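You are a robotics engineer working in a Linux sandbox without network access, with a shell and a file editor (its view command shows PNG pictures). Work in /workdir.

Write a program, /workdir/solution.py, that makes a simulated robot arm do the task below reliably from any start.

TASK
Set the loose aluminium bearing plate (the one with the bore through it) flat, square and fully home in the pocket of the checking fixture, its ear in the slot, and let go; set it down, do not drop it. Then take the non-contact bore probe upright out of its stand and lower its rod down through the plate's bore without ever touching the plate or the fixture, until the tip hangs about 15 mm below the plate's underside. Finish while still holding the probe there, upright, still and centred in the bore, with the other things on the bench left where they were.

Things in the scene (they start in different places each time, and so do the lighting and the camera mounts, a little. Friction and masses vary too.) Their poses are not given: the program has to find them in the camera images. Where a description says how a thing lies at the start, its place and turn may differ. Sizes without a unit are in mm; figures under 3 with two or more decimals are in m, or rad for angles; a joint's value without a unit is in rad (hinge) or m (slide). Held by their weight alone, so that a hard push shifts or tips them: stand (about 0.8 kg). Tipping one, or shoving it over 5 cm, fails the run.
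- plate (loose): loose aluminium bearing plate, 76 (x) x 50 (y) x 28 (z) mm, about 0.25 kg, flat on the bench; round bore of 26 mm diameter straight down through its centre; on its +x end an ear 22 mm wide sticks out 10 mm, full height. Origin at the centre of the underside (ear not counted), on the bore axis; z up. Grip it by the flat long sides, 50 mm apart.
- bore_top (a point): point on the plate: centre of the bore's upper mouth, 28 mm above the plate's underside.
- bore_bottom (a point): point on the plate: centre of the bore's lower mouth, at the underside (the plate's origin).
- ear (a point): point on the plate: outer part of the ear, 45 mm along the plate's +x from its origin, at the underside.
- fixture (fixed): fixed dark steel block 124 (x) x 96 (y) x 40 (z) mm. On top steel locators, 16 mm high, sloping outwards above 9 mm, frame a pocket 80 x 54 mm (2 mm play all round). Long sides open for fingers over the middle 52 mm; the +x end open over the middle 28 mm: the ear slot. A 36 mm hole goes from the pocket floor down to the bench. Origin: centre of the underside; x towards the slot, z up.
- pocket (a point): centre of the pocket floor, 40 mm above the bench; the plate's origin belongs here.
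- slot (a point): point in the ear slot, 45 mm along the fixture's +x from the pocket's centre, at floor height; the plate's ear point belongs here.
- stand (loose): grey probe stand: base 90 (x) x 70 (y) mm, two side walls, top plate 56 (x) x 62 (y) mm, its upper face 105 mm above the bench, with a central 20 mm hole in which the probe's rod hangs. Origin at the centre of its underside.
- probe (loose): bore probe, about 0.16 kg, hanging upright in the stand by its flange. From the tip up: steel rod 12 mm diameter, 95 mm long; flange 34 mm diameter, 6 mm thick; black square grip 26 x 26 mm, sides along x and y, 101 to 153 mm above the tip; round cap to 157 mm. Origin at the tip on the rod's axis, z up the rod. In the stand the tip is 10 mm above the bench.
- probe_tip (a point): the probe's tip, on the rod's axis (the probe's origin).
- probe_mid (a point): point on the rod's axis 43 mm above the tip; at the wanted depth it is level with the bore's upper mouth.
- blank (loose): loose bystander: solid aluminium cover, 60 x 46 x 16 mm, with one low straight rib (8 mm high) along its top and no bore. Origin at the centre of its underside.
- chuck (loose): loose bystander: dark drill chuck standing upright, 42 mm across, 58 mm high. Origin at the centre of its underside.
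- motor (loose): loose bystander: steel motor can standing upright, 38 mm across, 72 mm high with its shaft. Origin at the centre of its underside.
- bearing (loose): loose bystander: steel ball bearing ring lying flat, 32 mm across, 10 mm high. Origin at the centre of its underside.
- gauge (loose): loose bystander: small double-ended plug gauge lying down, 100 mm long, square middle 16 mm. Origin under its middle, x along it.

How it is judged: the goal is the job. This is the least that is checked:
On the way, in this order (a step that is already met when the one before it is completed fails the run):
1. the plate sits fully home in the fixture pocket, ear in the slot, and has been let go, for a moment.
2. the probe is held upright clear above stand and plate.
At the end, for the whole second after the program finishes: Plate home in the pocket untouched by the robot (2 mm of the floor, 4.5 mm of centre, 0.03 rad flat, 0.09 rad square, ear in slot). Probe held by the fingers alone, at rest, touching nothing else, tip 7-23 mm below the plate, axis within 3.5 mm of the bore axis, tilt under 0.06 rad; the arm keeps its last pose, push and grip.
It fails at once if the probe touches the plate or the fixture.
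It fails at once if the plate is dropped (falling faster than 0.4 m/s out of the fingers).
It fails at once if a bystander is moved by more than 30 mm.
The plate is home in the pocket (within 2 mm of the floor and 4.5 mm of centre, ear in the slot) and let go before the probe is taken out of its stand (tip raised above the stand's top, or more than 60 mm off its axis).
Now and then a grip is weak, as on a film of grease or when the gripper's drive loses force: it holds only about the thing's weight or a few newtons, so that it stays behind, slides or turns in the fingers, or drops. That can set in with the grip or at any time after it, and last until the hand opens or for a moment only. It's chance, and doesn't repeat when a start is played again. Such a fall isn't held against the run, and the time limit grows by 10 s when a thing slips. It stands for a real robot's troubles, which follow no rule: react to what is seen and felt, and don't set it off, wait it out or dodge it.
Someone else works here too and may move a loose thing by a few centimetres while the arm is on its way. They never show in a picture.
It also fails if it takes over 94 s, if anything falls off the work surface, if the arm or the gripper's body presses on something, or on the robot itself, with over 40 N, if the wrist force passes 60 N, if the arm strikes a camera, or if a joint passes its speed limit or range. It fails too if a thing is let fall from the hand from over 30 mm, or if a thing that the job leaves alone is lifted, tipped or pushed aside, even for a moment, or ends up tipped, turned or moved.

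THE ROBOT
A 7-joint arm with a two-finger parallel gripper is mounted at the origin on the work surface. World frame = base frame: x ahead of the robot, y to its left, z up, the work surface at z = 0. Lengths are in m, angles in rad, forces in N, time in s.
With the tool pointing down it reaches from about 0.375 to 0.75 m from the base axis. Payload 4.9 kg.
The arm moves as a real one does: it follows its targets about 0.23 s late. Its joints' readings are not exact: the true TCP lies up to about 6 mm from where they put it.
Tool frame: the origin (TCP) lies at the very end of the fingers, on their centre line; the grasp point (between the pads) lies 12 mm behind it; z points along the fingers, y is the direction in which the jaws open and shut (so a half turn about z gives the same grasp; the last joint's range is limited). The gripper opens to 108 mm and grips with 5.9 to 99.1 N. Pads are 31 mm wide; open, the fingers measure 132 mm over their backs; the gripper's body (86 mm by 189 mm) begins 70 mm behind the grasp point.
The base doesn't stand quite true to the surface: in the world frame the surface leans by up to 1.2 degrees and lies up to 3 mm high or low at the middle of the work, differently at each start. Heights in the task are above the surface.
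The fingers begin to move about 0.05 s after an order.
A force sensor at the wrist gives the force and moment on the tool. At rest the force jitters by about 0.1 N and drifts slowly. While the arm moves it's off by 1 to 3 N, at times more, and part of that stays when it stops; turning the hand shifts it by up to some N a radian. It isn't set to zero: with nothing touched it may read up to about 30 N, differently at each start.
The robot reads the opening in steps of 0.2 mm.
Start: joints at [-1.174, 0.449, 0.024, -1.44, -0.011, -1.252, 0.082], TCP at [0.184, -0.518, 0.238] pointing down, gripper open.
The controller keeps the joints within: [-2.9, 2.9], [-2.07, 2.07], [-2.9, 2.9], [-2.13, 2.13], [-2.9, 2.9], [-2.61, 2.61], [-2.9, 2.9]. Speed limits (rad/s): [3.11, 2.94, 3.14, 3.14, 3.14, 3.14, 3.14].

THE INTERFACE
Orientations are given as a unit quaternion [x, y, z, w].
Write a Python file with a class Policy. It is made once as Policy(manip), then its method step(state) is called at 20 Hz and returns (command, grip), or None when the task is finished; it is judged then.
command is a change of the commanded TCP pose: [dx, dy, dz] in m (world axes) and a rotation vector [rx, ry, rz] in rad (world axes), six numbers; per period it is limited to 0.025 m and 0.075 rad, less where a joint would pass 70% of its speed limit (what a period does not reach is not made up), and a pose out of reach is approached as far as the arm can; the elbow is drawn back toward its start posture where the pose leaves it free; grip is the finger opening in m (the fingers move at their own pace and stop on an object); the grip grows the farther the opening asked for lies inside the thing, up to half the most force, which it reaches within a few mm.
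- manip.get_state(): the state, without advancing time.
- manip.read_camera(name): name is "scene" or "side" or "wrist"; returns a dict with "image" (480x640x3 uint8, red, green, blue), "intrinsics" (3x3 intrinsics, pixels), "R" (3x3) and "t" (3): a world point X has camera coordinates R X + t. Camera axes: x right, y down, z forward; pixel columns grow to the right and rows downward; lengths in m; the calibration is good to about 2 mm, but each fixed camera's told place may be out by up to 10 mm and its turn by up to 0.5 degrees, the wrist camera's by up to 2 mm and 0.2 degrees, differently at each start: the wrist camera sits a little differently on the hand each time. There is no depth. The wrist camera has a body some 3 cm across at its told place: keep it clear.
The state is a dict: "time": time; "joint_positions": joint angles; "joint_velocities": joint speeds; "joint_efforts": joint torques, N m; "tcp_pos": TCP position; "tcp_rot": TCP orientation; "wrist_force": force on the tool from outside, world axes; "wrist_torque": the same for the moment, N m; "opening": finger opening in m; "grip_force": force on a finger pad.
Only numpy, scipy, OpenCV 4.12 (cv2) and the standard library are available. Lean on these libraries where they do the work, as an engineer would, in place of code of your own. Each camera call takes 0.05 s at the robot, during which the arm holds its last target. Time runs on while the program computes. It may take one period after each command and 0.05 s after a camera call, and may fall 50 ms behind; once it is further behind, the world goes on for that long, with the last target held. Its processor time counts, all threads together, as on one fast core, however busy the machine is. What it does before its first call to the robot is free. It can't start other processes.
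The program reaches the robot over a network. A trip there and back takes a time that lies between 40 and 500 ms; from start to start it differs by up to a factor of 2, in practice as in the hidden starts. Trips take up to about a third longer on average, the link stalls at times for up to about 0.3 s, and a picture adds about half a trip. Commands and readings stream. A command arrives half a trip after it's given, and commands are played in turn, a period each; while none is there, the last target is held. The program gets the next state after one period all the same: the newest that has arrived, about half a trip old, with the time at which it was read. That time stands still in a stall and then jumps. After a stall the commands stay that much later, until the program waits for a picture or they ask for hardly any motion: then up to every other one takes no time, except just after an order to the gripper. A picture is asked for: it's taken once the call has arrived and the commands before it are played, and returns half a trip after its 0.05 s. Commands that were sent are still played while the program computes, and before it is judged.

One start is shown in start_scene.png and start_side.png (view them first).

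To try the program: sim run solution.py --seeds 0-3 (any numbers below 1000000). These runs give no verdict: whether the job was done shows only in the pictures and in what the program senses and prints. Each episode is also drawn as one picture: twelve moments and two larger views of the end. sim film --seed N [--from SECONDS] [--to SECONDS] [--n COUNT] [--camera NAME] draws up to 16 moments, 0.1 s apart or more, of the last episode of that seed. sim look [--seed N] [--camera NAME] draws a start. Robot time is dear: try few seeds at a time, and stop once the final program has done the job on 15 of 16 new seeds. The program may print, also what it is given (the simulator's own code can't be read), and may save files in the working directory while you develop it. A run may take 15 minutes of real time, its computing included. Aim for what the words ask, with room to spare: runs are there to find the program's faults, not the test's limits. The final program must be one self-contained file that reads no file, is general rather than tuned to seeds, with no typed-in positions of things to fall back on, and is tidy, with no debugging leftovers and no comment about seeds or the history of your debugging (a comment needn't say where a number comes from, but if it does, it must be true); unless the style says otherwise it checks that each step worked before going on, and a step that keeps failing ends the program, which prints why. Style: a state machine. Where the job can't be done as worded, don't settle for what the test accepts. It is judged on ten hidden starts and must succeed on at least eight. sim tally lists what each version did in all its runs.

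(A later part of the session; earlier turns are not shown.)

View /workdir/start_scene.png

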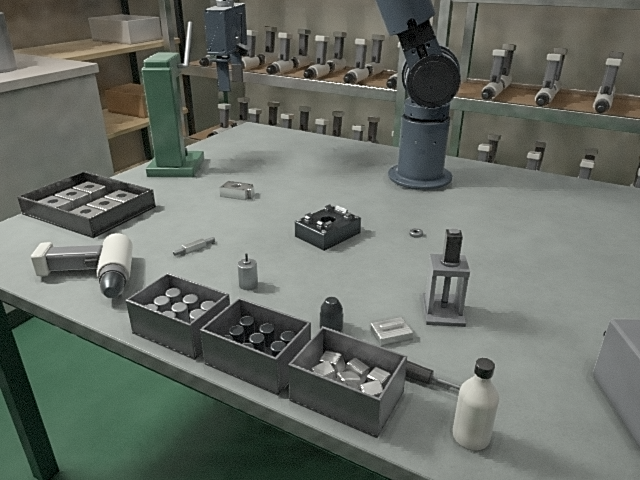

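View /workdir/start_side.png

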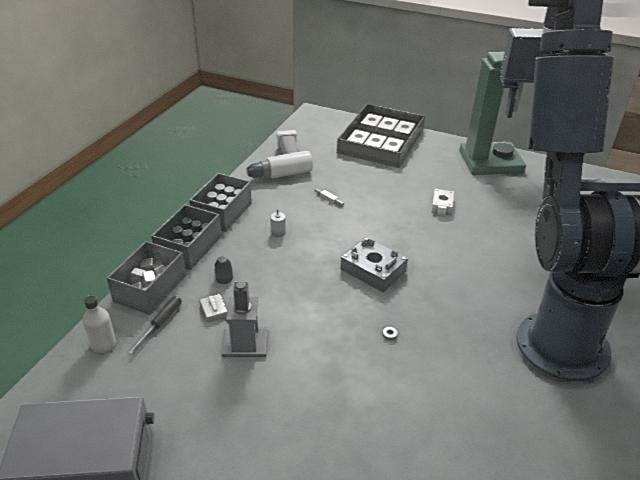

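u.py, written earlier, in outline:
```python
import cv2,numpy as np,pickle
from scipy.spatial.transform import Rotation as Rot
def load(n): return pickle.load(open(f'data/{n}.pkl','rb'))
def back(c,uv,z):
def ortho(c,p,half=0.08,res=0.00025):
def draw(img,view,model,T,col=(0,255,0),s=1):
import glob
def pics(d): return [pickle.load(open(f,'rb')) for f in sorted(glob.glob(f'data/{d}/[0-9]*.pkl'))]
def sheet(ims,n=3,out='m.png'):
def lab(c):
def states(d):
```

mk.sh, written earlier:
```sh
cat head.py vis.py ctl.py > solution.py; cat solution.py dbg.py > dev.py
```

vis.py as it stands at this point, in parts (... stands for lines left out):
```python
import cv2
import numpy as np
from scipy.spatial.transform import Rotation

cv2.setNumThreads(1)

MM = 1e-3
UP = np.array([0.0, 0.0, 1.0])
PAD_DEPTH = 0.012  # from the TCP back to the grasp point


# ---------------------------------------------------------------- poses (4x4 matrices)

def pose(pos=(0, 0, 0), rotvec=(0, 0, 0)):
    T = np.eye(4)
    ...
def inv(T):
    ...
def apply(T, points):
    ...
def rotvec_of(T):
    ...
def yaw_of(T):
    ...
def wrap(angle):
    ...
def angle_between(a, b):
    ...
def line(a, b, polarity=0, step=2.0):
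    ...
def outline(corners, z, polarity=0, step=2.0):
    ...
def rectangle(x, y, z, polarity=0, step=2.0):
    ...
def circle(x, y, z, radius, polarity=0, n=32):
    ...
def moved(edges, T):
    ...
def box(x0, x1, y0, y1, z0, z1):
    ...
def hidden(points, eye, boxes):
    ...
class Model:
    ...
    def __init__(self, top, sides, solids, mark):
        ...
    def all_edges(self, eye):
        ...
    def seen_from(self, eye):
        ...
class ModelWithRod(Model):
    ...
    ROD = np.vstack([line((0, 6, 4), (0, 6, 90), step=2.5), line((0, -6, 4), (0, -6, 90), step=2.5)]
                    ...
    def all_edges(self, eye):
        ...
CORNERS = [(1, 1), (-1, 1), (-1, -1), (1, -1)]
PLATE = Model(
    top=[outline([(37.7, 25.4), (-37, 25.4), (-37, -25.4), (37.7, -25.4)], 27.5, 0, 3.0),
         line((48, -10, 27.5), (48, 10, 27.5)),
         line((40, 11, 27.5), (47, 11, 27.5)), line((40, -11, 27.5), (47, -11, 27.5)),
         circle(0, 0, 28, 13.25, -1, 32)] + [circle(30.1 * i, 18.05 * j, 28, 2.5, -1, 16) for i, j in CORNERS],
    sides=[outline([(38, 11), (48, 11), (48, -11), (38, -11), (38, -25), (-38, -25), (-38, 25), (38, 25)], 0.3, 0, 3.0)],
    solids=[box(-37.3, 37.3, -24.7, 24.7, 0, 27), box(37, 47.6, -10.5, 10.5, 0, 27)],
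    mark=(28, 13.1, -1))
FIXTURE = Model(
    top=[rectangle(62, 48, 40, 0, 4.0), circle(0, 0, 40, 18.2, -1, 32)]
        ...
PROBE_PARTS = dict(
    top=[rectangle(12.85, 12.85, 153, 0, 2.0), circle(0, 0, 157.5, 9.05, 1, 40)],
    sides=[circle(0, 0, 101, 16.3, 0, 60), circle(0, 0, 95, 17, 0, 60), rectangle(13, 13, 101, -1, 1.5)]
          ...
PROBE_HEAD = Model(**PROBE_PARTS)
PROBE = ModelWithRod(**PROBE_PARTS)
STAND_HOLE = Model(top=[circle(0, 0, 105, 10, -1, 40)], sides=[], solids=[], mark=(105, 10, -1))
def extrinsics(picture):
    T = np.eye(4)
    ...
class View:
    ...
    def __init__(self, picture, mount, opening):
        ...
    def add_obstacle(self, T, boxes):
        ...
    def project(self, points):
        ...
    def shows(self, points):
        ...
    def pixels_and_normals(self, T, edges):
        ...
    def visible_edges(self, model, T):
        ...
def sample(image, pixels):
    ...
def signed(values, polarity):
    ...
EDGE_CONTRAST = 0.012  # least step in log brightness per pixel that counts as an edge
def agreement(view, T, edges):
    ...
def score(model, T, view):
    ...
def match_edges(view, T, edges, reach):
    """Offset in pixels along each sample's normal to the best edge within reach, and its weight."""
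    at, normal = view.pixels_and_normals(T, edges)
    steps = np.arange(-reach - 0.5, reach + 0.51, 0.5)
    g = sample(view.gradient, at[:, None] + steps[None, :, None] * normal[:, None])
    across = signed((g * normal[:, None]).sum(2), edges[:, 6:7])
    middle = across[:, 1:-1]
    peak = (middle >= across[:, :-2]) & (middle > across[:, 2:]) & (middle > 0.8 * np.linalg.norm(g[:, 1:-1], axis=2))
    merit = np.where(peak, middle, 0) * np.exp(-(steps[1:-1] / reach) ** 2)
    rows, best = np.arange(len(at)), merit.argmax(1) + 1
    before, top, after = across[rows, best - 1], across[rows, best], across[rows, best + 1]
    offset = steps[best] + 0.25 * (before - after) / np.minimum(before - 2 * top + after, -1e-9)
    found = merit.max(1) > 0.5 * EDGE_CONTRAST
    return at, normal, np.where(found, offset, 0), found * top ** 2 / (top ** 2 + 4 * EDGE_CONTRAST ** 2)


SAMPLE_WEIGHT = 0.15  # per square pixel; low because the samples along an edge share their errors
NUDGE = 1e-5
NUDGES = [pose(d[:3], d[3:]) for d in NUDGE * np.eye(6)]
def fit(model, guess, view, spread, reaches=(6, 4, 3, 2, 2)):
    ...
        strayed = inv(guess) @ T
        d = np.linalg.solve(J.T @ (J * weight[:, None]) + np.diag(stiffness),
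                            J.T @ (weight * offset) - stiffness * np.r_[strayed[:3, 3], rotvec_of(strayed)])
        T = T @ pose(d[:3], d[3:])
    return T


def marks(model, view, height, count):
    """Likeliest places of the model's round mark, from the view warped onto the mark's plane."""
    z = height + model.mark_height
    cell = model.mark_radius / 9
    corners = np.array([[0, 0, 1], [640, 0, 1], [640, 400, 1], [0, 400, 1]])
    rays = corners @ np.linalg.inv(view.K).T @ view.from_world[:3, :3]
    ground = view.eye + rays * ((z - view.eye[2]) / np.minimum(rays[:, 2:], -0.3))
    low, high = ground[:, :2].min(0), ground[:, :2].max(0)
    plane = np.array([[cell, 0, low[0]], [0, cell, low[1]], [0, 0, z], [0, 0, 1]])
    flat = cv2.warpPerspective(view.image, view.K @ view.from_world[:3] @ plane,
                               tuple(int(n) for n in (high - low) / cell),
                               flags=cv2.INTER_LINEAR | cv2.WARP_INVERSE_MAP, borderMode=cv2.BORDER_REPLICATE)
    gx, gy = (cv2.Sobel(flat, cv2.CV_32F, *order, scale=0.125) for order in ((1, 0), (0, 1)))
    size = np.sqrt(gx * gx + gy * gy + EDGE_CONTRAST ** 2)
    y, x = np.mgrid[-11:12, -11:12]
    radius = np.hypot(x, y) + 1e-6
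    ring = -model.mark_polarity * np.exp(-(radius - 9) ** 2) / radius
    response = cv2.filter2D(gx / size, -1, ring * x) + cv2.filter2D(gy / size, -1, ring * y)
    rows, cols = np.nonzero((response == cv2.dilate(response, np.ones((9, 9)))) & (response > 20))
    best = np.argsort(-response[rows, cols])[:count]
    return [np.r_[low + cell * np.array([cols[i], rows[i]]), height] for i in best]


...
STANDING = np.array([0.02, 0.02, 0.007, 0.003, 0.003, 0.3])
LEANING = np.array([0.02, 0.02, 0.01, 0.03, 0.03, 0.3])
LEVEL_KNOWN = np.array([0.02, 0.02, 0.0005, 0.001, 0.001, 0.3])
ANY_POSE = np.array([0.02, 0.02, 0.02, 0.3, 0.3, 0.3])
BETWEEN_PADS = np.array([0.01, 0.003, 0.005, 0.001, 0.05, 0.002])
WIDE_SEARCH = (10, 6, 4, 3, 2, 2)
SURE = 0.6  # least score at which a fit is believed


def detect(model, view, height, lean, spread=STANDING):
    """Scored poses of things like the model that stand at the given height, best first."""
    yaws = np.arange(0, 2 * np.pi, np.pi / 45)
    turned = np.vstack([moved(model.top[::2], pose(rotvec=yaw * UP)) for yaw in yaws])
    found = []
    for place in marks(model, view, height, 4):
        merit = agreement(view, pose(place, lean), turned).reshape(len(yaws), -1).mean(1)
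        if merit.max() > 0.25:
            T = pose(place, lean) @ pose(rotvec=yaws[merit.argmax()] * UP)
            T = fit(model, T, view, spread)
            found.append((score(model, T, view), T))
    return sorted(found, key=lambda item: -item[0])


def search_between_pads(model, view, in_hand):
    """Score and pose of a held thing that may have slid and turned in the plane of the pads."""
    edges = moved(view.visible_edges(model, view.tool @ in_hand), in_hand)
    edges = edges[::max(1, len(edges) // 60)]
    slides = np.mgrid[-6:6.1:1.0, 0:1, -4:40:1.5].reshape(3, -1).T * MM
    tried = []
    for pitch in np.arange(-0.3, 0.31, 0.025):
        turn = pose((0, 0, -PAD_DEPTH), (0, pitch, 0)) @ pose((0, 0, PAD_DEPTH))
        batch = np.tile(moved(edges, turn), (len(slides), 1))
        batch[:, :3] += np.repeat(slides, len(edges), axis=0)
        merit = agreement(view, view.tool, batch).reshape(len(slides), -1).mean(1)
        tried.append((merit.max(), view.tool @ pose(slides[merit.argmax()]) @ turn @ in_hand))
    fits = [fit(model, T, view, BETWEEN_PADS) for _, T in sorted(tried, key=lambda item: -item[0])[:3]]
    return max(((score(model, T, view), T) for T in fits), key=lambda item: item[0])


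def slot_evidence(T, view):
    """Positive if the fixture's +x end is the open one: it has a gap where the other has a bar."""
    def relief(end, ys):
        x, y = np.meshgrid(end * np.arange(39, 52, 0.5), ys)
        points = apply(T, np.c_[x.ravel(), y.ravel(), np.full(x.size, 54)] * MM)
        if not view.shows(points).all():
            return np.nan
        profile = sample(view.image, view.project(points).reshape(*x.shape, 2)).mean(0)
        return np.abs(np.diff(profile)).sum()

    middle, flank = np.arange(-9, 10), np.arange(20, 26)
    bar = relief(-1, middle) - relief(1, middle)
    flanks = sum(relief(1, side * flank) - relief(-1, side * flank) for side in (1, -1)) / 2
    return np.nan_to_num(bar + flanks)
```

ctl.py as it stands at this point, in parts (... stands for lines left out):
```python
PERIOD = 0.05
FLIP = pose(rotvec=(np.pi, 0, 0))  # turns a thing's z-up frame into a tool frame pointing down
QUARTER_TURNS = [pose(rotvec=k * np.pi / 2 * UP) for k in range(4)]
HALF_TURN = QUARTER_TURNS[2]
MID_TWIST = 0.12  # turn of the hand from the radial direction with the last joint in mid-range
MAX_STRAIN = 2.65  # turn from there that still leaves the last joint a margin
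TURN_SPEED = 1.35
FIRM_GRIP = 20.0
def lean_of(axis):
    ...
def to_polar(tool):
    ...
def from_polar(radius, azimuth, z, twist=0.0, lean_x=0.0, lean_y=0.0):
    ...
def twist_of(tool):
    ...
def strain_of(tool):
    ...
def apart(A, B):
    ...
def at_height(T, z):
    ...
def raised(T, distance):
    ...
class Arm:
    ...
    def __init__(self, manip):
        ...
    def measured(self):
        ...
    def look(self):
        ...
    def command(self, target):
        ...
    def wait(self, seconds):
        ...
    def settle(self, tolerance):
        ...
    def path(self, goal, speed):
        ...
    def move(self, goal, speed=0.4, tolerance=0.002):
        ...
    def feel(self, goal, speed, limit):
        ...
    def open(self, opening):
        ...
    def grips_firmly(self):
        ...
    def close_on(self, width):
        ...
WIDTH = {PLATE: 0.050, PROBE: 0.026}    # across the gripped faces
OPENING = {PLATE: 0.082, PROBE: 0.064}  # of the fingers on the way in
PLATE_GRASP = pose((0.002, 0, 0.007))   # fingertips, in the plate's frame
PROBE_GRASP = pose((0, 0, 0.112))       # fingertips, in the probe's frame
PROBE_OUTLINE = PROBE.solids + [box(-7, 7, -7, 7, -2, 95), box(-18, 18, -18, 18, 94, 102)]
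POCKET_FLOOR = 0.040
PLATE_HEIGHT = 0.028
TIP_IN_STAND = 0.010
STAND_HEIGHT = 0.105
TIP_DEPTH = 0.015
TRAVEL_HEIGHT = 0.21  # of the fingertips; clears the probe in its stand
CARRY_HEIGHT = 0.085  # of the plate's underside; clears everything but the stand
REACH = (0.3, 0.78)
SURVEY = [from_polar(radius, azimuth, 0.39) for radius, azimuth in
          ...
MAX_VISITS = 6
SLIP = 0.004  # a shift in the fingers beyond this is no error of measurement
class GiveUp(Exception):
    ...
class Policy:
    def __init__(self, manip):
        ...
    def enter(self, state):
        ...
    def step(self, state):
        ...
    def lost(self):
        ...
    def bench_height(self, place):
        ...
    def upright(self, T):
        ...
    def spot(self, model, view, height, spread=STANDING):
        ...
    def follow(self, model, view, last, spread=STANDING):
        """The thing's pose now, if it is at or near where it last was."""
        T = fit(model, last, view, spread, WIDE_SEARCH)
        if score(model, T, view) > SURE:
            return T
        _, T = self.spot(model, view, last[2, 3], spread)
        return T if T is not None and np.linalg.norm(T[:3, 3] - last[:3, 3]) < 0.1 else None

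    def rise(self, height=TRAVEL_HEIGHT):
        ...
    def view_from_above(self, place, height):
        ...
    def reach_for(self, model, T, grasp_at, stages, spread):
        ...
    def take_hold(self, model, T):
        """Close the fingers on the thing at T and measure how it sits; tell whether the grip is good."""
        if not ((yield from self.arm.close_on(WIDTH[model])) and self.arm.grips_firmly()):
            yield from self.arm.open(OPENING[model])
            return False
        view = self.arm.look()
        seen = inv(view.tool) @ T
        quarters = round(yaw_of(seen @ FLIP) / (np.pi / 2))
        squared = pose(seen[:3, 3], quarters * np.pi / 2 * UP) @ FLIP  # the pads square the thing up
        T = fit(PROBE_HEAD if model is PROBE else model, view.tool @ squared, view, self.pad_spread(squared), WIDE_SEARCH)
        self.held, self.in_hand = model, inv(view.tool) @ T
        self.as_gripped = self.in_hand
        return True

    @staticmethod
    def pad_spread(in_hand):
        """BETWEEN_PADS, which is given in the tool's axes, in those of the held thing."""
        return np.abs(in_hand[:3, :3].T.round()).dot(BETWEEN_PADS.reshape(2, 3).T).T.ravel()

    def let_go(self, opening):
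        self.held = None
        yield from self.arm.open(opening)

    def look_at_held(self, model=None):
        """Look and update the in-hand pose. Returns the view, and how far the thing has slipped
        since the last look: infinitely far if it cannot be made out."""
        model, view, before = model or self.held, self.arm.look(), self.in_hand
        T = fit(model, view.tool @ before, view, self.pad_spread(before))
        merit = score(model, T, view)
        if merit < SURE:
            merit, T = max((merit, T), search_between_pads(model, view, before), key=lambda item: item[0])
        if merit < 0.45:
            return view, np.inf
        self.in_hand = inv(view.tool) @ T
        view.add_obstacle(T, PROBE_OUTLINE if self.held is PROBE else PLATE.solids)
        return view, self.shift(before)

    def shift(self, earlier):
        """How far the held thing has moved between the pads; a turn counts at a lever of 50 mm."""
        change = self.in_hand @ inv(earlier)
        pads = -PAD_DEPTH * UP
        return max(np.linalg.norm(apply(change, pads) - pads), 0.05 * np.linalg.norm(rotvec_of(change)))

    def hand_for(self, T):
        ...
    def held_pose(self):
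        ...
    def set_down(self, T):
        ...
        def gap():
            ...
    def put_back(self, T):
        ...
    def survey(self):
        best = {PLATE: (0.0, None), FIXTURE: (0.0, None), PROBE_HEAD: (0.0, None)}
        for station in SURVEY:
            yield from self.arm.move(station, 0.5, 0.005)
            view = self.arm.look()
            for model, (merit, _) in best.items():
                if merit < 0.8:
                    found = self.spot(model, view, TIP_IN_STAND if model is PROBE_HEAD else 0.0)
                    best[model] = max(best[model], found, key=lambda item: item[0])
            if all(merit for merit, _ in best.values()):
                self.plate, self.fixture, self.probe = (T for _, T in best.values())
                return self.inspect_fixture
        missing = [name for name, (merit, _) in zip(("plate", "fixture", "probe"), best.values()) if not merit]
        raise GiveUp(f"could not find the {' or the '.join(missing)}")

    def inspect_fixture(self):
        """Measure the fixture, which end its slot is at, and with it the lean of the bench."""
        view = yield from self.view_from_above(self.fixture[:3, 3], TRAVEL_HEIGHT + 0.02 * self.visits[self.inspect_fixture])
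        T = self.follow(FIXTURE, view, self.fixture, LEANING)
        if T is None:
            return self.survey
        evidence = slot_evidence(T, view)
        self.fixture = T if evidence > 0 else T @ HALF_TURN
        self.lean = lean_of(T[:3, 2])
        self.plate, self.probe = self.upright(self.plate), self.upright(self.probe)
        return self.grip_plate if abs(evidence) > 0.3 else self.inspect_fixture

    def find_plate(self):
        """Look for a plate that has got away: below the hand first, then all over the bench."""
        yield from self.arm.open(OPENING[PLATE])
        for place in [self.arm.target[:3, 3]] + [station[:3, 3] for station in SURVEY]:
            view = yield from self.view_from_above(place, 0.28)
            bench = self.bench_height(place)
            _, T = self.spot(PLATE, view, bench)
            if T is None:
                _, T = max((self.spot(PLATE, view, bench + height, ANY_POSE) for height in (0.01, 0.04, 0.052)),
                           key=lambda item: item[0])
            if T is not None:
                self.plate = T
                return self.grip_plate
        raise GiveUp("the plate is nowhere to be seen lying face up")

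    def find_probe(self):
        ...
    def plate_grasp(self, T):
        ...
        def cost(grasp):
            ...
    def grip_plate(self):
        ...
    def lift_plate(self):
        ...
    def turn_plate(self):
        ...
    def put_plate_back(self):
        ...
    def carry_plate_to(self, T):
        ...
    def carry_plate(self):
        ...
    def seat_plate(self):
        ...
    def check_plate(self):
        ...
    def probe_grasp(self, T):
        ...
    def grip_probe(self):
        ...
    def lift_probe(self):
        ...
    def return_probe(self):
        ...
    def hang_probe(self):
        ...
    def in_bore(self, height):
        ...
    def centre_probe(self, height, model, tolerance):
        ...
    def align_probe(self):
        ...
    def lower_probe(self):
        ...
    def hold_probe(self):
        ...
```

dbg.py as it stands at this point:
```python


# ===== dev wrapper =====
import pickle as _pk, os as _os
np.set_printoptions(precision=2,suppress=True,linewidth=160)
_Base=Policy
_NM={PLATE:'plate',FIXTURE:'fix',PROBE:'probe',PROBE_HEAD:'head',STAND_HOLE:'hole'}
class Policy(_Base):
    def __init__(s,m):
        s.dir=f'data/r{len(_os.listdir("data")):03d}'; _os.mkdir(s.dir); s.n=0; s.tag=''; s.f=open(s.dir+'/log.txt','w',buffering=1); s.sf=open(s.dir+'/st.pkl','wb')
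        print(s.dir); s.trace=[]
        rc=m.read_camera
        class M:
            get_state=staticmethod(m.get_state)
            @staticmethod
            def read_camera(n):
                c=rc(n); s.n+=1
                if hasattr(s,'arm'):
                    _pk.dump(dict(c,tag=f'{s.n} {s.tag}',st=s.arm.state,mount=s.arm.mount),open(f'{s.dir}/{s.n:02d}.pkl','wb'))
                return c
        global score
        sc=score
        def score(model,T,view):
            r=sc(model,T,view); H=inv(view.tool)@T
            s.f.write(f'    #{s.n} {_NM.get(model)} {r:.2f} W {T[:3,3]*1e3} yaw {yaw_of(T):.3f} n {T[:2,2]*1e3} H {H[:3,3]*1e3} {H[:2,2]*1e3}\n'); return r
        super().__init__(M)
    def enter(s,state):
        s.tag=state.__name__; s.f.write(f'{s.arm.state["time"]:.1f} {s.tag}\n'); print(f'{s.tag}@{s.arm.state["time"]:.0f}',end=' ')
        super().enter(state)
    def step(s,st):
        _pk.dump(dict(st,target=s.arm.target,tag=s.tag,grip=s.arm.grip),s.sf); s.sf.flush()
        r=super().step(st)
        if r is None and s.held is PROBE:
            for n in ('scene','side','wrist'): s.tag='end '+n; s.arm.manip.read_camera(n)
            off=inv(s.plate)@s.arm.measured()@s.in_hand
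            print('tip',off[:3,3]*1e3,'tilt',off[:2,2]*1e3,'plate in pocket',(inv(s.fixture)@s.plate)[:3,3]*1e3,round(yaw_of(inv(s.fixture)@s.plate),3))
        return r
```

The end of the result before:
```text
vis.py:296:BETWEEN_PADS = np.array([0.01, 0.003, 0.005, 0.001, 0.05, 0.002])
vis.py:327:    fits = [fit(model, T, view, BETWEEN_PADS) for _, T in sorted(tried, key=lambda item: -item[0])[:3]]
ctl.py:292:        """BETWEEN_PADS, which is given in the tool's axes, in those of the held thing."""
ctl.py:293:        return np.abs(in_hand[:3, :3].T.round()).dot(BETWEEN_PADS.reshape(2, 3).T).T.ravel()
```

```bash
cd /workdir; python3 - <<'E'
def between(a,b,new):
    global s
    i=s.index(a); j=s.index(b,i) if b else len(s); s=s[:i]+new+s[j:]
def rep(a,b):
    global s
    assert a in s,a; s=s.replace(a,b)
s=open('vis.py').read()
between("def fit(","def marks(",'''def fit(model, guess, view, spread, reaches=(6, 4, 3, 2, 2), pivot=None):
    """Robust Gauss-Newton fit of a pose to the picture's edges, looked for ever closer by.

    The spread is measured along and about the axes of the pivot: by default, the thing's own.
    """
    pivot = guess if pivot is None else pivot
    attached, strayed, stiffness = inv(pivot) @ guess, np.eye(4), 1 / np.square(spread)
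    for reach in reaches:
        frame = pivot @ strayed
        edges = view.visible_edges(model, frame @ attached)
        if len(edges) == 0:
            break
        at, normal, offset, weight = match_edges(view, frame @ attached, edges, reach)
        J = np.stack([((view.project(apply(frame @ nudge @ attached, edges[:, :3])) - at) * normal).sum(1)
                      for nudge in NUDGES], 1) / NUDGE
        weight = SAMPLE_WEIGHT * weight / (1 + (2 * offset / reach) ** 2) ** 2
        d = np.linalg.solve(J.T @ (J * weight[:, None]) + np.diag(stiffness),
                            J.T @ (weight * offset) - stiffness * np.r_[strayed[:3, 3], rotvec_of(strayed)])
        strayed = strayed @ pose(d[:3], d[3:])
    return pivot @ strayed @ attached


''')
rep("def search_between_pads(",'''def fit_between_pads(model, view, in_hand, reaches=(6, 4, 3, 2, 2)):
    """Score and pose of a held thing that sits about as given in the tool frame."""
    T = fit(model, view.tool @ in_hand, view, BETWEEN_PADS, reaches, pivot=view.tool @ pose(PADS))
    return score(model, T, view), T


def search_between_pads(''')
rep("turn = pose((0, 0, -PAD_DEPTH), (0, pitch, 0)) @ pose((0, 0, PAD_DEPTH))","turn = pose(PADS, (0, pitch, 0)) @ pose(-PADS)")
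rep("view.tool @ pose(slides[merit.argmax()]) @ turn @ in_hand","pose(slides[merit.argmax()]) @ turn @ in_hand")
between("    fits = [fit(model, T, view, BETW","\n\ndef slot_ev","    return best(fit_between_pads(model, view, T) for _, T in sorted(tried, key=lambda item: -item[0])[:3])\n")
rep("def detect(",'''def best(scored):
    return max(scored, key=lambda item: item[0])


def detect(''')
rep("    best = np.argsort(-response[rows, cols])[:count]\n","    strongest = np.argsort(-response[rows, cols])[:count]\n");rep("for i in best]","for i in strongest]")
between("    rows, best = np.arange","    found = merit.max","""    rows, i = np.arange(len(at)), merit.argmax(1) + 1
    before, top, after = across[rows, i - 1], across[rows, i], across[rows, i + 1]
    offset = steps[i] + 0.25 * (before - after) / np.minimum(before - 2 * top + after, -1e-9)
""")
rep("PAD_DEPTH = 0.012  # from the TCP back to the grasp point","PADS = np.array([0.0, 0.0, -0.012])  # the grasp point in the tool frame")
open('vis.py','w').write(s)
s=open('ctl.py').read()
between("        T = fit(PROBE_HEAD if model is PROBE","        self.held, self.in_hand =","        _, T = fit_between_pads(PROBE_HEAD if model is PROBE else model, view, squared, WIDE_SEARCH)\n")
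between("    @staticmethod\n    def pad_spread","    def let_go","")
between("        T = fit(model, view.tool @ before","        if merit < 0.45","""        merit, T = fit_between_pads(model, view, before)
        if merit < SURE:
            merit, T = best([(merit, T), search_between_pads(model, view, before)])
""")
rep("        pads = -PAD_DEPTH * UP\n","");rep("apply(change, pads) - pads","apply(change, PADS) - PADS")
between("        best = {PLATE","    def inspect_fixture",'''        found = {PLATE: (0.0, None), FIXTURE: (0.0, None), PROBE_HEAD: (0.0, None)}
        for station in SURVEY:
            yield from self.arm.move(station, 0.45, 0.005)
            view = self.arm.look()
            for model, so_far in found.items():
                if so_far[0] < 0.85:
                    found[model] = best([so_far, self.spot(model, view, TIP_IN_STAND if model is PROBE_HEAD else 0.0)])
            if all(merit for merit, _ in found.values()):
                self.plate, self.fixture, self.probe = (T for _, T in found.values())
                return self.inspect_fixture
        missing = [name for name, (merit, _) in zip(("plate", "fixture", "probe"), found.values()) if not merit]
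        raise GiveUp(f"could not find the {' or the '.join(missing)}")

''')
between("                _, T = max((self.spot(PLATE","            if T is not None","                _, T = best(self.spot(PLATE, view, bench + height, ANY_POSE) for height in (0.01, 0.04, 0.052))\n")
open('ctl.py','w').write(s)
s=open('dbg.py').read()
rep("            for n in ('scene','side','wrist'): s.tag='end '+n; s.arm.manip.read_camera(n)\n","")
rep("        r=super().step(st)\n","""        if s.held and st['grip_force']<20 and not getattr(s,'weak',0): print('[WEAK %.1f gf %.1f]'%(st['time'],st['grip_force']),end=' ')
        s.weak=s.held and st['grip_force']<20
        r=super().step(st)
""")
rep("    def step(s,st):","""    def look_at_held(s,model=None):
        v,slip=super().look_at_held(model); s.f.write(f'   slip {slip*1e3:.1f}\\n')
        if slip>.003: print('[slip %.1f]'%(slip*1e3),end=' ')
        return v,slip
    def set_down(s,T):
        r=yield from super().set_down(T); print('[contact %.1f]'%(r*1e3),end=' '); return r
    def step(s,st):""")
open('dbg.py','w').write(s)
E
sed -i '/def set_down/,/return r$/d' chk.py; sh mk.sh; cat dev.py chk.py > dev2.py; sim run dev2.py --seeds 11-12; sim run dev.py --seeds 14-17
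```

```text
seed 11: ran (74.55 s, 0.39 s of it while the program computed)
  peaks (forces smoothed over 0.04 s; joint_speed as a share of its limit): {'wrist_N': 13.53, 'joint_speed': 0.4}
  printed:
    data/r012
    survey@0 inspect_fixture@6 grip_plate@9 lift_plate@16 turn_plate@17 put_plate_back@18 [contact 2.5] grip_plate@21 lift_plate@30 carry_plate@31 seat_plate@35 [contact 0.8] check_plate@41 grip_probe@43 lift_probe@51 align_probe@54 lower_probe@59 hold_probe@62 wiggle ok; gap to bench True 22.811587067654017 (25 wanted)
    tip [  1.83  -0.45 -38.19] tilt [-9.44  0.04] plate in pocket [-0.28 -0.12 39.58] 0.001
seed 12: ran (56.45 s, 0.67 s of it while the program computed)
  peaks (forces smoothed over 0.04 s; joint_speed as a share of its limit): {'wrist_N': 11.43, 'joint_speed': 0.3}
  printed:
    data/r011
    survey@0 inspect_fixture@6 grip_plate@8 lift_plate@15 carry_plate@16 seat_plate@20 [contact 0.9] check_plate@25 grip_probe@26 lift_probe@33 align_probe@37 lower_probe@42 hold_probe@44 wiggle ok; gap to bench True 28.277997067382156 (25 wanted)
    tip [  0.91  -0.44 -42.03] tilt [-0.15 -0.02] plate in pocket [-0.23  0.26 40.47] -0.004
seed 11 drawn, picture: /workdir/pics/film_15_11.png
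seed 12 drawn, picture: /workdir/pics/film_15_12.png
2 run
seed 14: ran (45.29 s, 0.23 s of it while the program computed)
  peaks (forces smoothed over 0.04 s; joint_speed as a share of its limit): {'wrist_N': 5.01, 'joint_speed': 0.31}
  printed:
    data/r013
    survey@0 inspect_fixture@6 grip_plate@8 lift_plate@14 carry_plate@15 seat_plate@19 [contact 0.4] check_plate@25 grip_probe@26 lift_probe@33 [WEAK 35.2 gf 16.2] align_probe@36 [slip 3.8] lower_probe@41 hold_probe@43 Done: the plate is home and the probe is held centred in its bore.
    tip [  0.1   -0.27 -14.2 ] tilt [ 1.75 -0.17] plate in pocket [-0.25 -0.47 39.83] 0.0
seed 15: ran (34.88 s, 0.61 s of it while the program computed)
  peaks (forces smoothed over 0.04 s; joint_speed as a share of its limit): {'wrist_N': 10.4, 'joint_speed': 0.22}
  printed:
    data/r014
    survey@0 inspect_fixture@4 grip_plate@6 lift_plate@14 carry_plate@15 seat_plate@20 [contact 0.5] check_plate@28 grip_probe@30 find_probe@32 Giving up: the probe is not in its stand.
seed 16: ran (54.1 s, 0.49 s of it while the program computed)
  peaks (forces smoothed over 0.04 s; joint_speed as a share of its limit): {'wrist_N': 7.11, 'joint_speed': 0.32}; upsets: ['plate was moved 20 mm at 10.3 s']
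  printed:
    data/r015
    survey@0 inspect_fixture@6 grip_plate@8 lift_plate@16 carry_plate@17 seat_plate@21 [contact 0.5] check_plate@26 grip_probe@28 find_probe@34 grip_probe@36 lift_probe@42 align_probe@45 lower_probe@50 hold_probe@52 Done: the plate is home and the probe is held centred in its bore.
    tip [  0.54   0.01 -16.33] tilt [-8.26 -0.01] plate in pocket [ 0.4  -0.05 39.55] -0.003
seed 17: ran (50.46 s, 0.2 s of it while the program computed)
  peaks (forces smoothed over 0.04 s; joint_speed as a share of its limit): {'wrist_N': 11.04, 'joint_speed': 0.4}
  printed:
    data/r016
    survey@0 inspect_fixture@6 grip_plate@9 lift_plate@16 carry_plate@17 seat_plate@21 [contact 0.2] check_plate@27 grip_probe@28 lift_probe@36 align_probe@40 lower_probe@45 hold_probe@48 Done: the plate is home and the probe is held centred in its bore.
    tip [  0.11  -0.3  -14.32] tilt [1.23 0.01] plate in pocket [ 0.58 -0.77 39.47] 0.004
seed 14 drawn, picture: /workdir/pics/film_19_14.png
seed 15 drawn, picture: /workdir/pics/film_19_15.png
seed 16 drawn, picture: /workdir/pics/film_19_16.png
seed 17 drawn, picture: /workdir/pics/film_19_17.png
4 run
```

```bash
cd /workdir; grep -vE " 0\.[0-4]. W|-0.0. W" data/r014/log.txt; echo; grep -A25 check_plate data/r015/log.txt;echo; grep -A25 lift_probe data/r013/log.txt;  grep -A25 lift_probe data/r011/log.txt; grep -A25 lift_probe data/r012/log.txt; python3 -c "
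from u import *
P=pics('r014');Q=pics('r015');sheet(map(lab,P[:2]+P[-2:]+Q[12:17]));trace('r013',34.8,37,1)"
```

View /workdir/m.png

```text
0.0 survey
    #2 plate 0.94 W [ 378.55 -279.57   -2.28] yaw -0.701 n [0.19 0.02] H [-111.     38.32  392.06] [0.34 1.02]
    #3 fix 0.85 W [656.35 105.45   3.71] yaw -0.367 n [-0.03 -0.05] H [  76.14 -107.45  386.66] [0.39 0.69]
    #3 head 0.66 W [691.57 -31.02  10.13] yaw -0.311 n [0.09 0.15] H [111.71  28.93 380.34] [0.51 0.49]
4.5 inspect_fixture
    #4 fix 0.88 W [657.28 106.87   0.97] yaw -0.370 n [  3.14 -13.92] H [ 31.25  -1.83 229.39] [ 1.16 14.6 ]
6.4 grip_plate
    #5 plate 0.96 W [ 378.19 -279.76   -6.37] yaw -0.707 n [  3.13 -13.9 ] H [ -2.14   0.47 141.15] [ 0.07 -0.16]
    #6 plate 0.95 W [ 378.36 -280.1    -6.19] yaw -0.707 n [  2.96 -13.7 ] H [-1.97  0.25 42.78] [ 0.7 -0.4]
    #7 plate 0.91 W [ 378.4  -280.15   -6.03] yaw -0.708 n [  2.8  -13.53] H [-2.06 -0.04  7.54] [0.19 0.03]
    #8 plate 0.90 W [ 380.18 -279.19   -5.76] yaw -0.708 n [-6.49 -5.73] H [-1.25 -1.87  6.59] [-12.31  -0.02]
14.2 lift_plate
    #9 plate 0.84 W [ 380.05 -279.04    5.62] yaw -0.708 n [-5.35 -6.66] H [-1.33 -1.95  6.68] [-10.88  -0.04]
   slip 0.1
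15.2 carry_plate
20.4 seat_plate
    #10 plate 0.67 W [657.63 105.53 190.53] yaw -0.371 n [ -4.74 -10.09] H [-1.03 -1.97  6.45] [-18.76  -0.07]
   slip 0.4
    #10 fix 0.83 W [658.61 106.57   0.93] yaw -0.371 n [  3.14 -13.93] H [  2.92  -1.17 196.02] [-10.02   0.65]
    #11 plate 0.90 W [658.72 105.71  61.88] yaw -0.371 n [  2.46 -13.61] H [-1.08 -1.99  6.7 ] [-19.32  -0.1 ]
   slip 0.3
    #11 fix 0.97 W [659.16 106.24   0.92] yaw -0.369 n [  3.14 -13.93] H [ 0.75 -1.91 67.64] [-18.57  -0.06]
    #12 plate 0.90 W [659.33 105.52  61.84] yaw -0.370 n [  2.76 -13.99] H [-1.09 -1.99  6.69] [-19.11  -0.13]
   slip 0.0
    #12 fix 0.98 W [659.13 106.28   0.92] yaw -0.370 n [  3.13 -13.93] H [ 0.08 -1.88 67.6 ] [-18.79  -0.33]
28.4 check_plate
    #13 plate 0.95 W [658.97 105.95  40.28] yaw -0.371 n [  3.05 -13.43] H [-1.1  -2.12 97.03] [-20.46  -0.55]
29.7 grip_probe
31.8 find_probe

26.3 check_plate
    #13 plate 0.97 W [567.4  -49.77  42.95] yaw -0.129 n [4.06 2.24] H [-1.34 -0.64 97.58] [-12.62  -0.29]
27.7 grip_probe
    #14 head 0.81 W [ 535.1  -444.44   14.51] yaw 3.066 n [4.01 1.55] H [ -1.53  -1.05 247.93] [0.51 0.45]
    #15 head 0.73 W [ 535.37 -444.49   15.41] yaw 3.073 n [4.34 1.32] H [  0.04  -0.75 177.09] [1.12 0.35]
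    #16 head 0.60 W [ 535.49 -444.62   16.02] yaw 3.077 n [4.67 1.64] H [  0.18  -0.96 112.17] [0.65 0.4 ]
    #16 head 0.59 W [ 535.71 -444.49   15.62] yaw -0.036 n [4.16 1.76] H [  0.38  -1.1  112.57] [0.13 0.32]
    #16 head 0.20 W [ 530.57 -466.54   15.87] yaw 0.185 n [4.11 1.84] H [ -3.24  21.24 112.39] [0.08 0.24]
    #16 head 0.30 W [ 541.97 -467.07   15.4 ] yaw 0.237 n [4.07 1.8 ] H [  8.17  20.99 112.81] [0.04 0.28]
    #16 head 0.19 W [ 585.74 -489.77   13.58] yaw 3.140 n [4.09 1.82] H [ 53.4   40.65 114.5 ] [0.06 0.26]
33.6 find_probe
    #17 head 0.61 W [ 535.61 -444.23   14.01] yaw -0.084 n [3.86 1.95] H [ 28.42  -0.82 315.79] [ 2.09 -4.17]
    #17 head 0.25 W [ 345.75 -590.08   10.89] yaw -2.388 n [4.06 1.86] H [-24.56 232.66 318.84] [ 2.3  -4.23]
    #17 head 0.32 W [ 540.9  -609.83   10.09] yaw -0.004 n [4.16 1.83] H [138.23 123.25 319.72] [ 2.39 -4.28]
    #17 head 0.01 W [ 350.48 -411.32   10.09] yaw -2.094 n [4.11 1.84] H [-135.08   92.07  319.63] [ 2.36 -4.25]
35.9 grip_probe
    #18 head 0.76 W [ 535.06 -444.47   14.66] yaw -0.080 n [4.16 1.79] H [ -0.62  -0.55 251.99] [1.09 0.28]
    #19 head 0.75 W [ 535.26 -444.52   15.28] yaw -0.070 n [4.51 1.58] H [ -0.14  -0.87 177.46] [1.29 0.53]
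    #20 head 0.61 W [ 535.65 -444.73   16.26] yaw -0.066 n [4.62 1.97] H [  0.26  -0.62 112.06] [ 0.61 -0.29]
    #21 head 0.76 W [ 533.85 -444.45   15.7 ] yaw -0.070 n [13.12  1.13] H [ -1.43  -0.72 111.72] [9.04 0.  ]
41.8 lift_probe
    #22 head 0.61 W [ 533.89 -444.56   30.1 ] yaw -0.070 n [4.54 2.07] H [ -1.45  -0.71 111.64] [ 9.39 -0.  ]
   slip 0.1
    #23 probe 0.67 W [ 534.78 -444.77  146.82] yaw -0.070 n [4.94 1.74] H [ -0.97  -0.14 110.16] [10.33 -0.11]
   slip 1.7
44.9 align_probe

33.3 lift_probe
    #18 head 0.80 W [482.74 313.44  21.55] yaw 1.039 n [ 0.17 -1.21] H [  0.56   0.13 111.11] [ 2.31 -0.01]
   slip 0.7
    #19 probe 0.68 W [482.27 312.35 133.51] yaw 1.039 n [6.52 9.  ] H [ -0.04   0.33 112.93] [9.96 0.05]
   slip 1.9
36.5 align_probe
    #20 probe 0.71 W [558.22 -24.03 130.97] yaw 0.282 n [-0.87  2.13] H [ -0.89   0.07 116.54] [7.56 0.2 ]
   slip 3.8
    #20 plate 0.95 W [558.82 -24.41  39.3 ] yaw 0.282 n [2.42 3.61] H [ -1.13   0.37 208.21] [11.13 -0.31]
    #21 probe 0.74 W [558.82 -24.37  86.62] yaw 0.282 n [0.91 2.83] H [ -0.97  -0.03 117.23] [5.95 0.32]
   slip 0.8
    #21 plate 0.94 W [558.81 -24.51  39.35] yaw 0.283 n [2.4  3.64] H [ -1.22  -0.03 164.5 ] [ 7.6  -0.05]
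40.9 lower_probe
    #22 head 0.82 W [559.   -24.94  25.36] yaw 0.283 n [3.76 3.95] H [ -0.89   0.18 116.52] [8.05 0.33]
   slip 0.8
    #22 plate 0.96 W [558.75 -24.65  39.37] yaw 0.283 n [2.38 3.66] H [ -0.99  -0.13 102.52] [6.64 0.21]
43.4 hold_probe
33.5 lift_probe
    #18 head 0.80 W [ 411.98 -406.87   26.99] yaw -2.902 n [-5.84  1.47] H [  0.22  -0.46 112.52] [-3.06  0.  ]
   slip 0.3
    #19 probe 0.77 W [ 411.34 -406.92  142.09] yaw -2.902 n [-5.79  3.06] H [  0.36  -0.59 113.17] [-5.69 -0.01]
   slip 0.7
36.5 align_probe
    #20 probe 0.75 W [596.91  51.99 141.93] yaw -1.837 n [-7.32  1.13] H [  0.23  -0.82 113.63] [-6.86  0.1 ]
   slip 0.6
    #20 plate 0.95 W [597.17  52.7   41.61] yaw -0.266 n [-5.47  0.45] H [  0.24  -1.49 213.96] [-4.9   0.27]
    #21 probe 0.77 W [596.46  52.69  88.97] yaw -1.837 n [-7.57  1.3 ] H [  0.22  -0.95 114.47] [-9.13  0.22]
   slip 0.9
    #21 plate 0.94 W [597.25  52.53  41.66] yaw -0.264 n [-5.47  0.49] H [  1.09  -0.98 161.78] [-6.89  0.44]
41.9 lower_probe
    #22 head 0.88 W [597.45  51.91  28.32] yaw -1.835 n [-4.49  0.43] H [  0.7   -0.59 113.16] [-7.81  0.22]
   slip 1.5
    #22 plate 0.94 W [597.18  52.53  41.66] yaw -0.267 n [-5.46  0.52] H [ 0.23 -1.12 99.82] [-8.77  0.39]
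44.2 hold_probe
50.5 lift_probe
    #23 head 0.82 W [617.49 337.36  18.26] yaw 3.008 n [-2.1   5.73] H [  0.12   0.57 111.63] [0.53 0.  ]
   slip 0.3
    #24 probe 0.73 W [616.89 337.7  134.45] yaw 3.008 n [1.66 5.47] H [ -0.3    0.85 110.48] [ 6.73 -0.07]
   slip 1.2
53.9 align_probe
    #25 probe 0.71 W [ 518.45 -110.76  135.13] yaw 2.760 n [-4.53  5.23] H [ -0.06   0.95 109.91] [ 6.86 -0.11]
   slip 0.6
    #25 plate 0.98 W [ 517.87 -111.95   35.98] yaw -0.381 n [-3.78  5.93] H [ -1.45   1.97 209.06] [ 7.3  -1.03]
    #26 probe 0.75 W [ 517.94 -111.9    84.4 ] yaw 2.761 n [-5.59  6.46] H [  0.09   1.   109.87] [ 5.79 -0.17]
   slip 0.1
    #26 plate 0.96 W [ 518.01 -112.07   36.05] yaw -0.379 n [-3.78  5.95] H [ -0.43   0.95 158.22] [ 7.66 -0.37]
59.2 lower_probe
    #27 head 0.83 W [ 519.28 -112.5    21.25] yaw 2.762 n [-12.03   8.68] H [  1.18   0.92 110.18] [-1.92 -0.18]
   slip 0.4
    #27 plate 0.96 W [ 518.15 -111.81   36.06] yaw -0.382 n [-3.78  5.96] H [ 0.05  0.75 95.35] [ 6.75 -0.71]
62.0 hold_probe
34.81 lift_probe [482.2 312.9 133.2] [ 0.  -0.2 -0.3] [ 4.6  3.3 -3.6] op 25.8 gf 49.4
34.87 lift_probe [482.2 312.9 134.5] [ 0.  -0.2 -1.5] [ 4.7  3.4 -3.7] op 25.8 gf 49.4
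34.93 lift_probe [482.2 312.9 136.7] [ 0.  -0.2 -3.8] [ 4.8  3.4 -3.7] op 25.8 gf 49.4
34.98 lift_probe [482.2 312.9 140.2] [ 0.  -0.2 -7.1] [ 4.8  3.5 -3.7] op 25.8 gf 49.4
35.03 lift_probe [482.2 312.9 144.6] [ -0.   -0.2 -11.4] [ 4.6  3.6 -3.8] op 25.8 gf 49.4
35.08 lift_probe [482.2 312.9 149.9] [ -0.   -0.3 -16.2] [ 4.6  3.7 -3.9] op 25.8 gf 49.4
35.13 lift_probe [482.2 312.9 155.5] [ -0.1  -0.3 -20.9] [ 4.3  3.4 -4.3] op 25.8 gf 49.4
35.18 lift_probe [482.2 312.9 161.2] [ -0.1  -0.4 -25. ] [ 4.8  3.4 -4.3] op 25.8 gf 23.4
35.23 lift_probe [482.2 312.9 166.9] [ -0.1  -0.4 -28.7] [ 4.9  3.7 -3.8] op 26.0 gf 16.2
35.28 lift_probe [482.2 312.9 172.6] [ -0.1  -0.4 -30.7] [ 4.4  3.8 -4.7] op 25.8 gf 49.6
35.33 lift_probe [482.2 312.9 178.4] [  0.   -0.3 -32.4] [ 4.5  3.7 -4.5] op 25.8 gf 49.6
35.38 lift_probe [482.2 312.9 184.1] [  0.2  -0.3 -33.5] [ 4.5  3.7 -3.8] op 25.8 gf 49.5
35.43 lift_probe [482.2 312.9 189.8] [  0.3  -0.3 -34.3] [ 4.7  3.  -3.7] op 25.8 gf 49.5
35.48 lift_probe [482.2 312.9 195.5] [  0.4  -0.4 -35.8] [ 4.8  3.3 -3.8] op 25.8 gf 49.5
35.53 lift_probe [482.2 312.9 201.3] [  0.4  -0.3 -35.4] [ 4.8  3.7 -3.3] op 25.8 gf 49.5
35.59 lift_probe [482.2 312.9 207. ] [  0.2  -0.1 -34.9] [ 4.7  3.  -3.3] op 25.8 gf 49.6
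35.61 lift_probe [482.2 312.9 212.7] [  0.2   0.  -38.8] [ 4.3  3.5 -3.1] op 25.8 gf 49.6
35.61 lift_probe [482.2 312.9 218.4] [  0.2   0.1 -44.5] [ 4.3  3.5 -3.1] op 25.8 gf 49.6
35.72 lift_probe [482.2 312.9 224.1] [  0.2   0.2 -38.3] [ 4.6  3.6 -3. ] op 25.8 gf 49.5
35.78 lift_probe [482.2 312.9 229.8] [  0.2   0.2 -36.8] [ 4.8  3.4 -3. ] op 25.8 gf 49.6
35.82 lift_probe [482.2 312.9 235. ] [  0.3   0.3 -38.8] [ 4.7  3.6 -2.9] op 25.8 gf 49.6
35.88 lift_probe [482.2 312.9 239.4] [  0.3   0.2 -38.4] [ 4.2  3.1 -3.4] op 25.8 gf 49.6
35.92 lift_probe [482.2 312.9 242.9] [  0.1   0.  -37.8] [ 3.9  3.5 -3.8] op 25.8 gf 49.5
35.97 lift_probe [482.2 312.9 245.2] [ -0.1  -0.1 -36.5] [ 4.2  3.  -3.8] op 25.8 gf 49.6
36.03 lift_probe [482.2 312.9 246.4] [ -0.1  -0.  -31.3] [ 4.7  4.  -3.9] op 25.8 gf 49.6
36.08 lift_probe [482.2 312.9 246.9] [ -0.    0.1 -26.6] [ 4.3  3.5 -3.8] op 25.8 gf 49.5
36.12 lift_probe [482.2 312.9 247. ] [  0.    0.2 -22.4] [ 4.4  3.6 -3.8] op 25.8 gf 49.5
36.18 lift_probe [482.2 312.9 247. ] [  0.2   0.2 -16.6] [ 4.5  3.6 -3.1] op 25.8 gf 49.5
36.23 lift_probe [482.2 312.9 247. ] [  0.2   0.2 -12.9] [ 4.2  3.3 -3.4] op 25.8 gf 49.5
36.27 lift_probe [482.2 312.9 247. ] [ 0.3  0.2 -9.1] [ 4.5  3.8 -3.3] op 25.8 gf 49.5
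36.33 lift_probe [482.2 312.9 247. ] [ 0.3  0.1 -5.8] [ 4.8  3.9 -3. ] op 25.8 gf 49.6
36.37 lift_probe [482.2 312.9 247. ] [ 0.2  0.  -4.4] [ 4.2  3.8 -3.2] op 25.8 gf 49.6
36.43 lift_probe [482.2 312.9 247. ] [ 0.1 -0.1 -2.5] [ 4.4  3.5 -3.2] op 25.8 gf 49.6
36.48 lift_probe [482.2 312.9 247. ] [ 0.1 -0.1 -1.7] [ 4.3  3.7 -3.5] op 25.8 gf 49.6
36.74 align_probe [482.3 312.7 247. ] [-0.1 -0.  -0. ] [ 4.6  3.5 -3.8] op 25.8 gf 49.5
36.79 align_probe [482.8 311.7 247. ] [-0.6  0.9  0.1] [ 4.5  3.4 -3.7] op 25.8 gf 49.5
36.84 align_probe [484.2 309.4 247. ] [-2.   3.2  0.2] [ 4.5  3.6 -3.7] op 25.8 gf 49.5
36.89 align_probe [486.6 305.1 247. ] [-4.4  7.5  0.2] [ 4.6  3.5 -3.8] op 25.8 gf 49.5
36.94 align_probe [490.2 298.7 247. ] [-7.9 13.8  0.3] [ 4.4  3.5 -3.5] op 25.8 gf 49.5
36.99 align_probe [494.7 290.3 247. ] [-12.3  22.    0.4] [ 4.3  3.8 -3.8] op 25.8 gf 49.5
```

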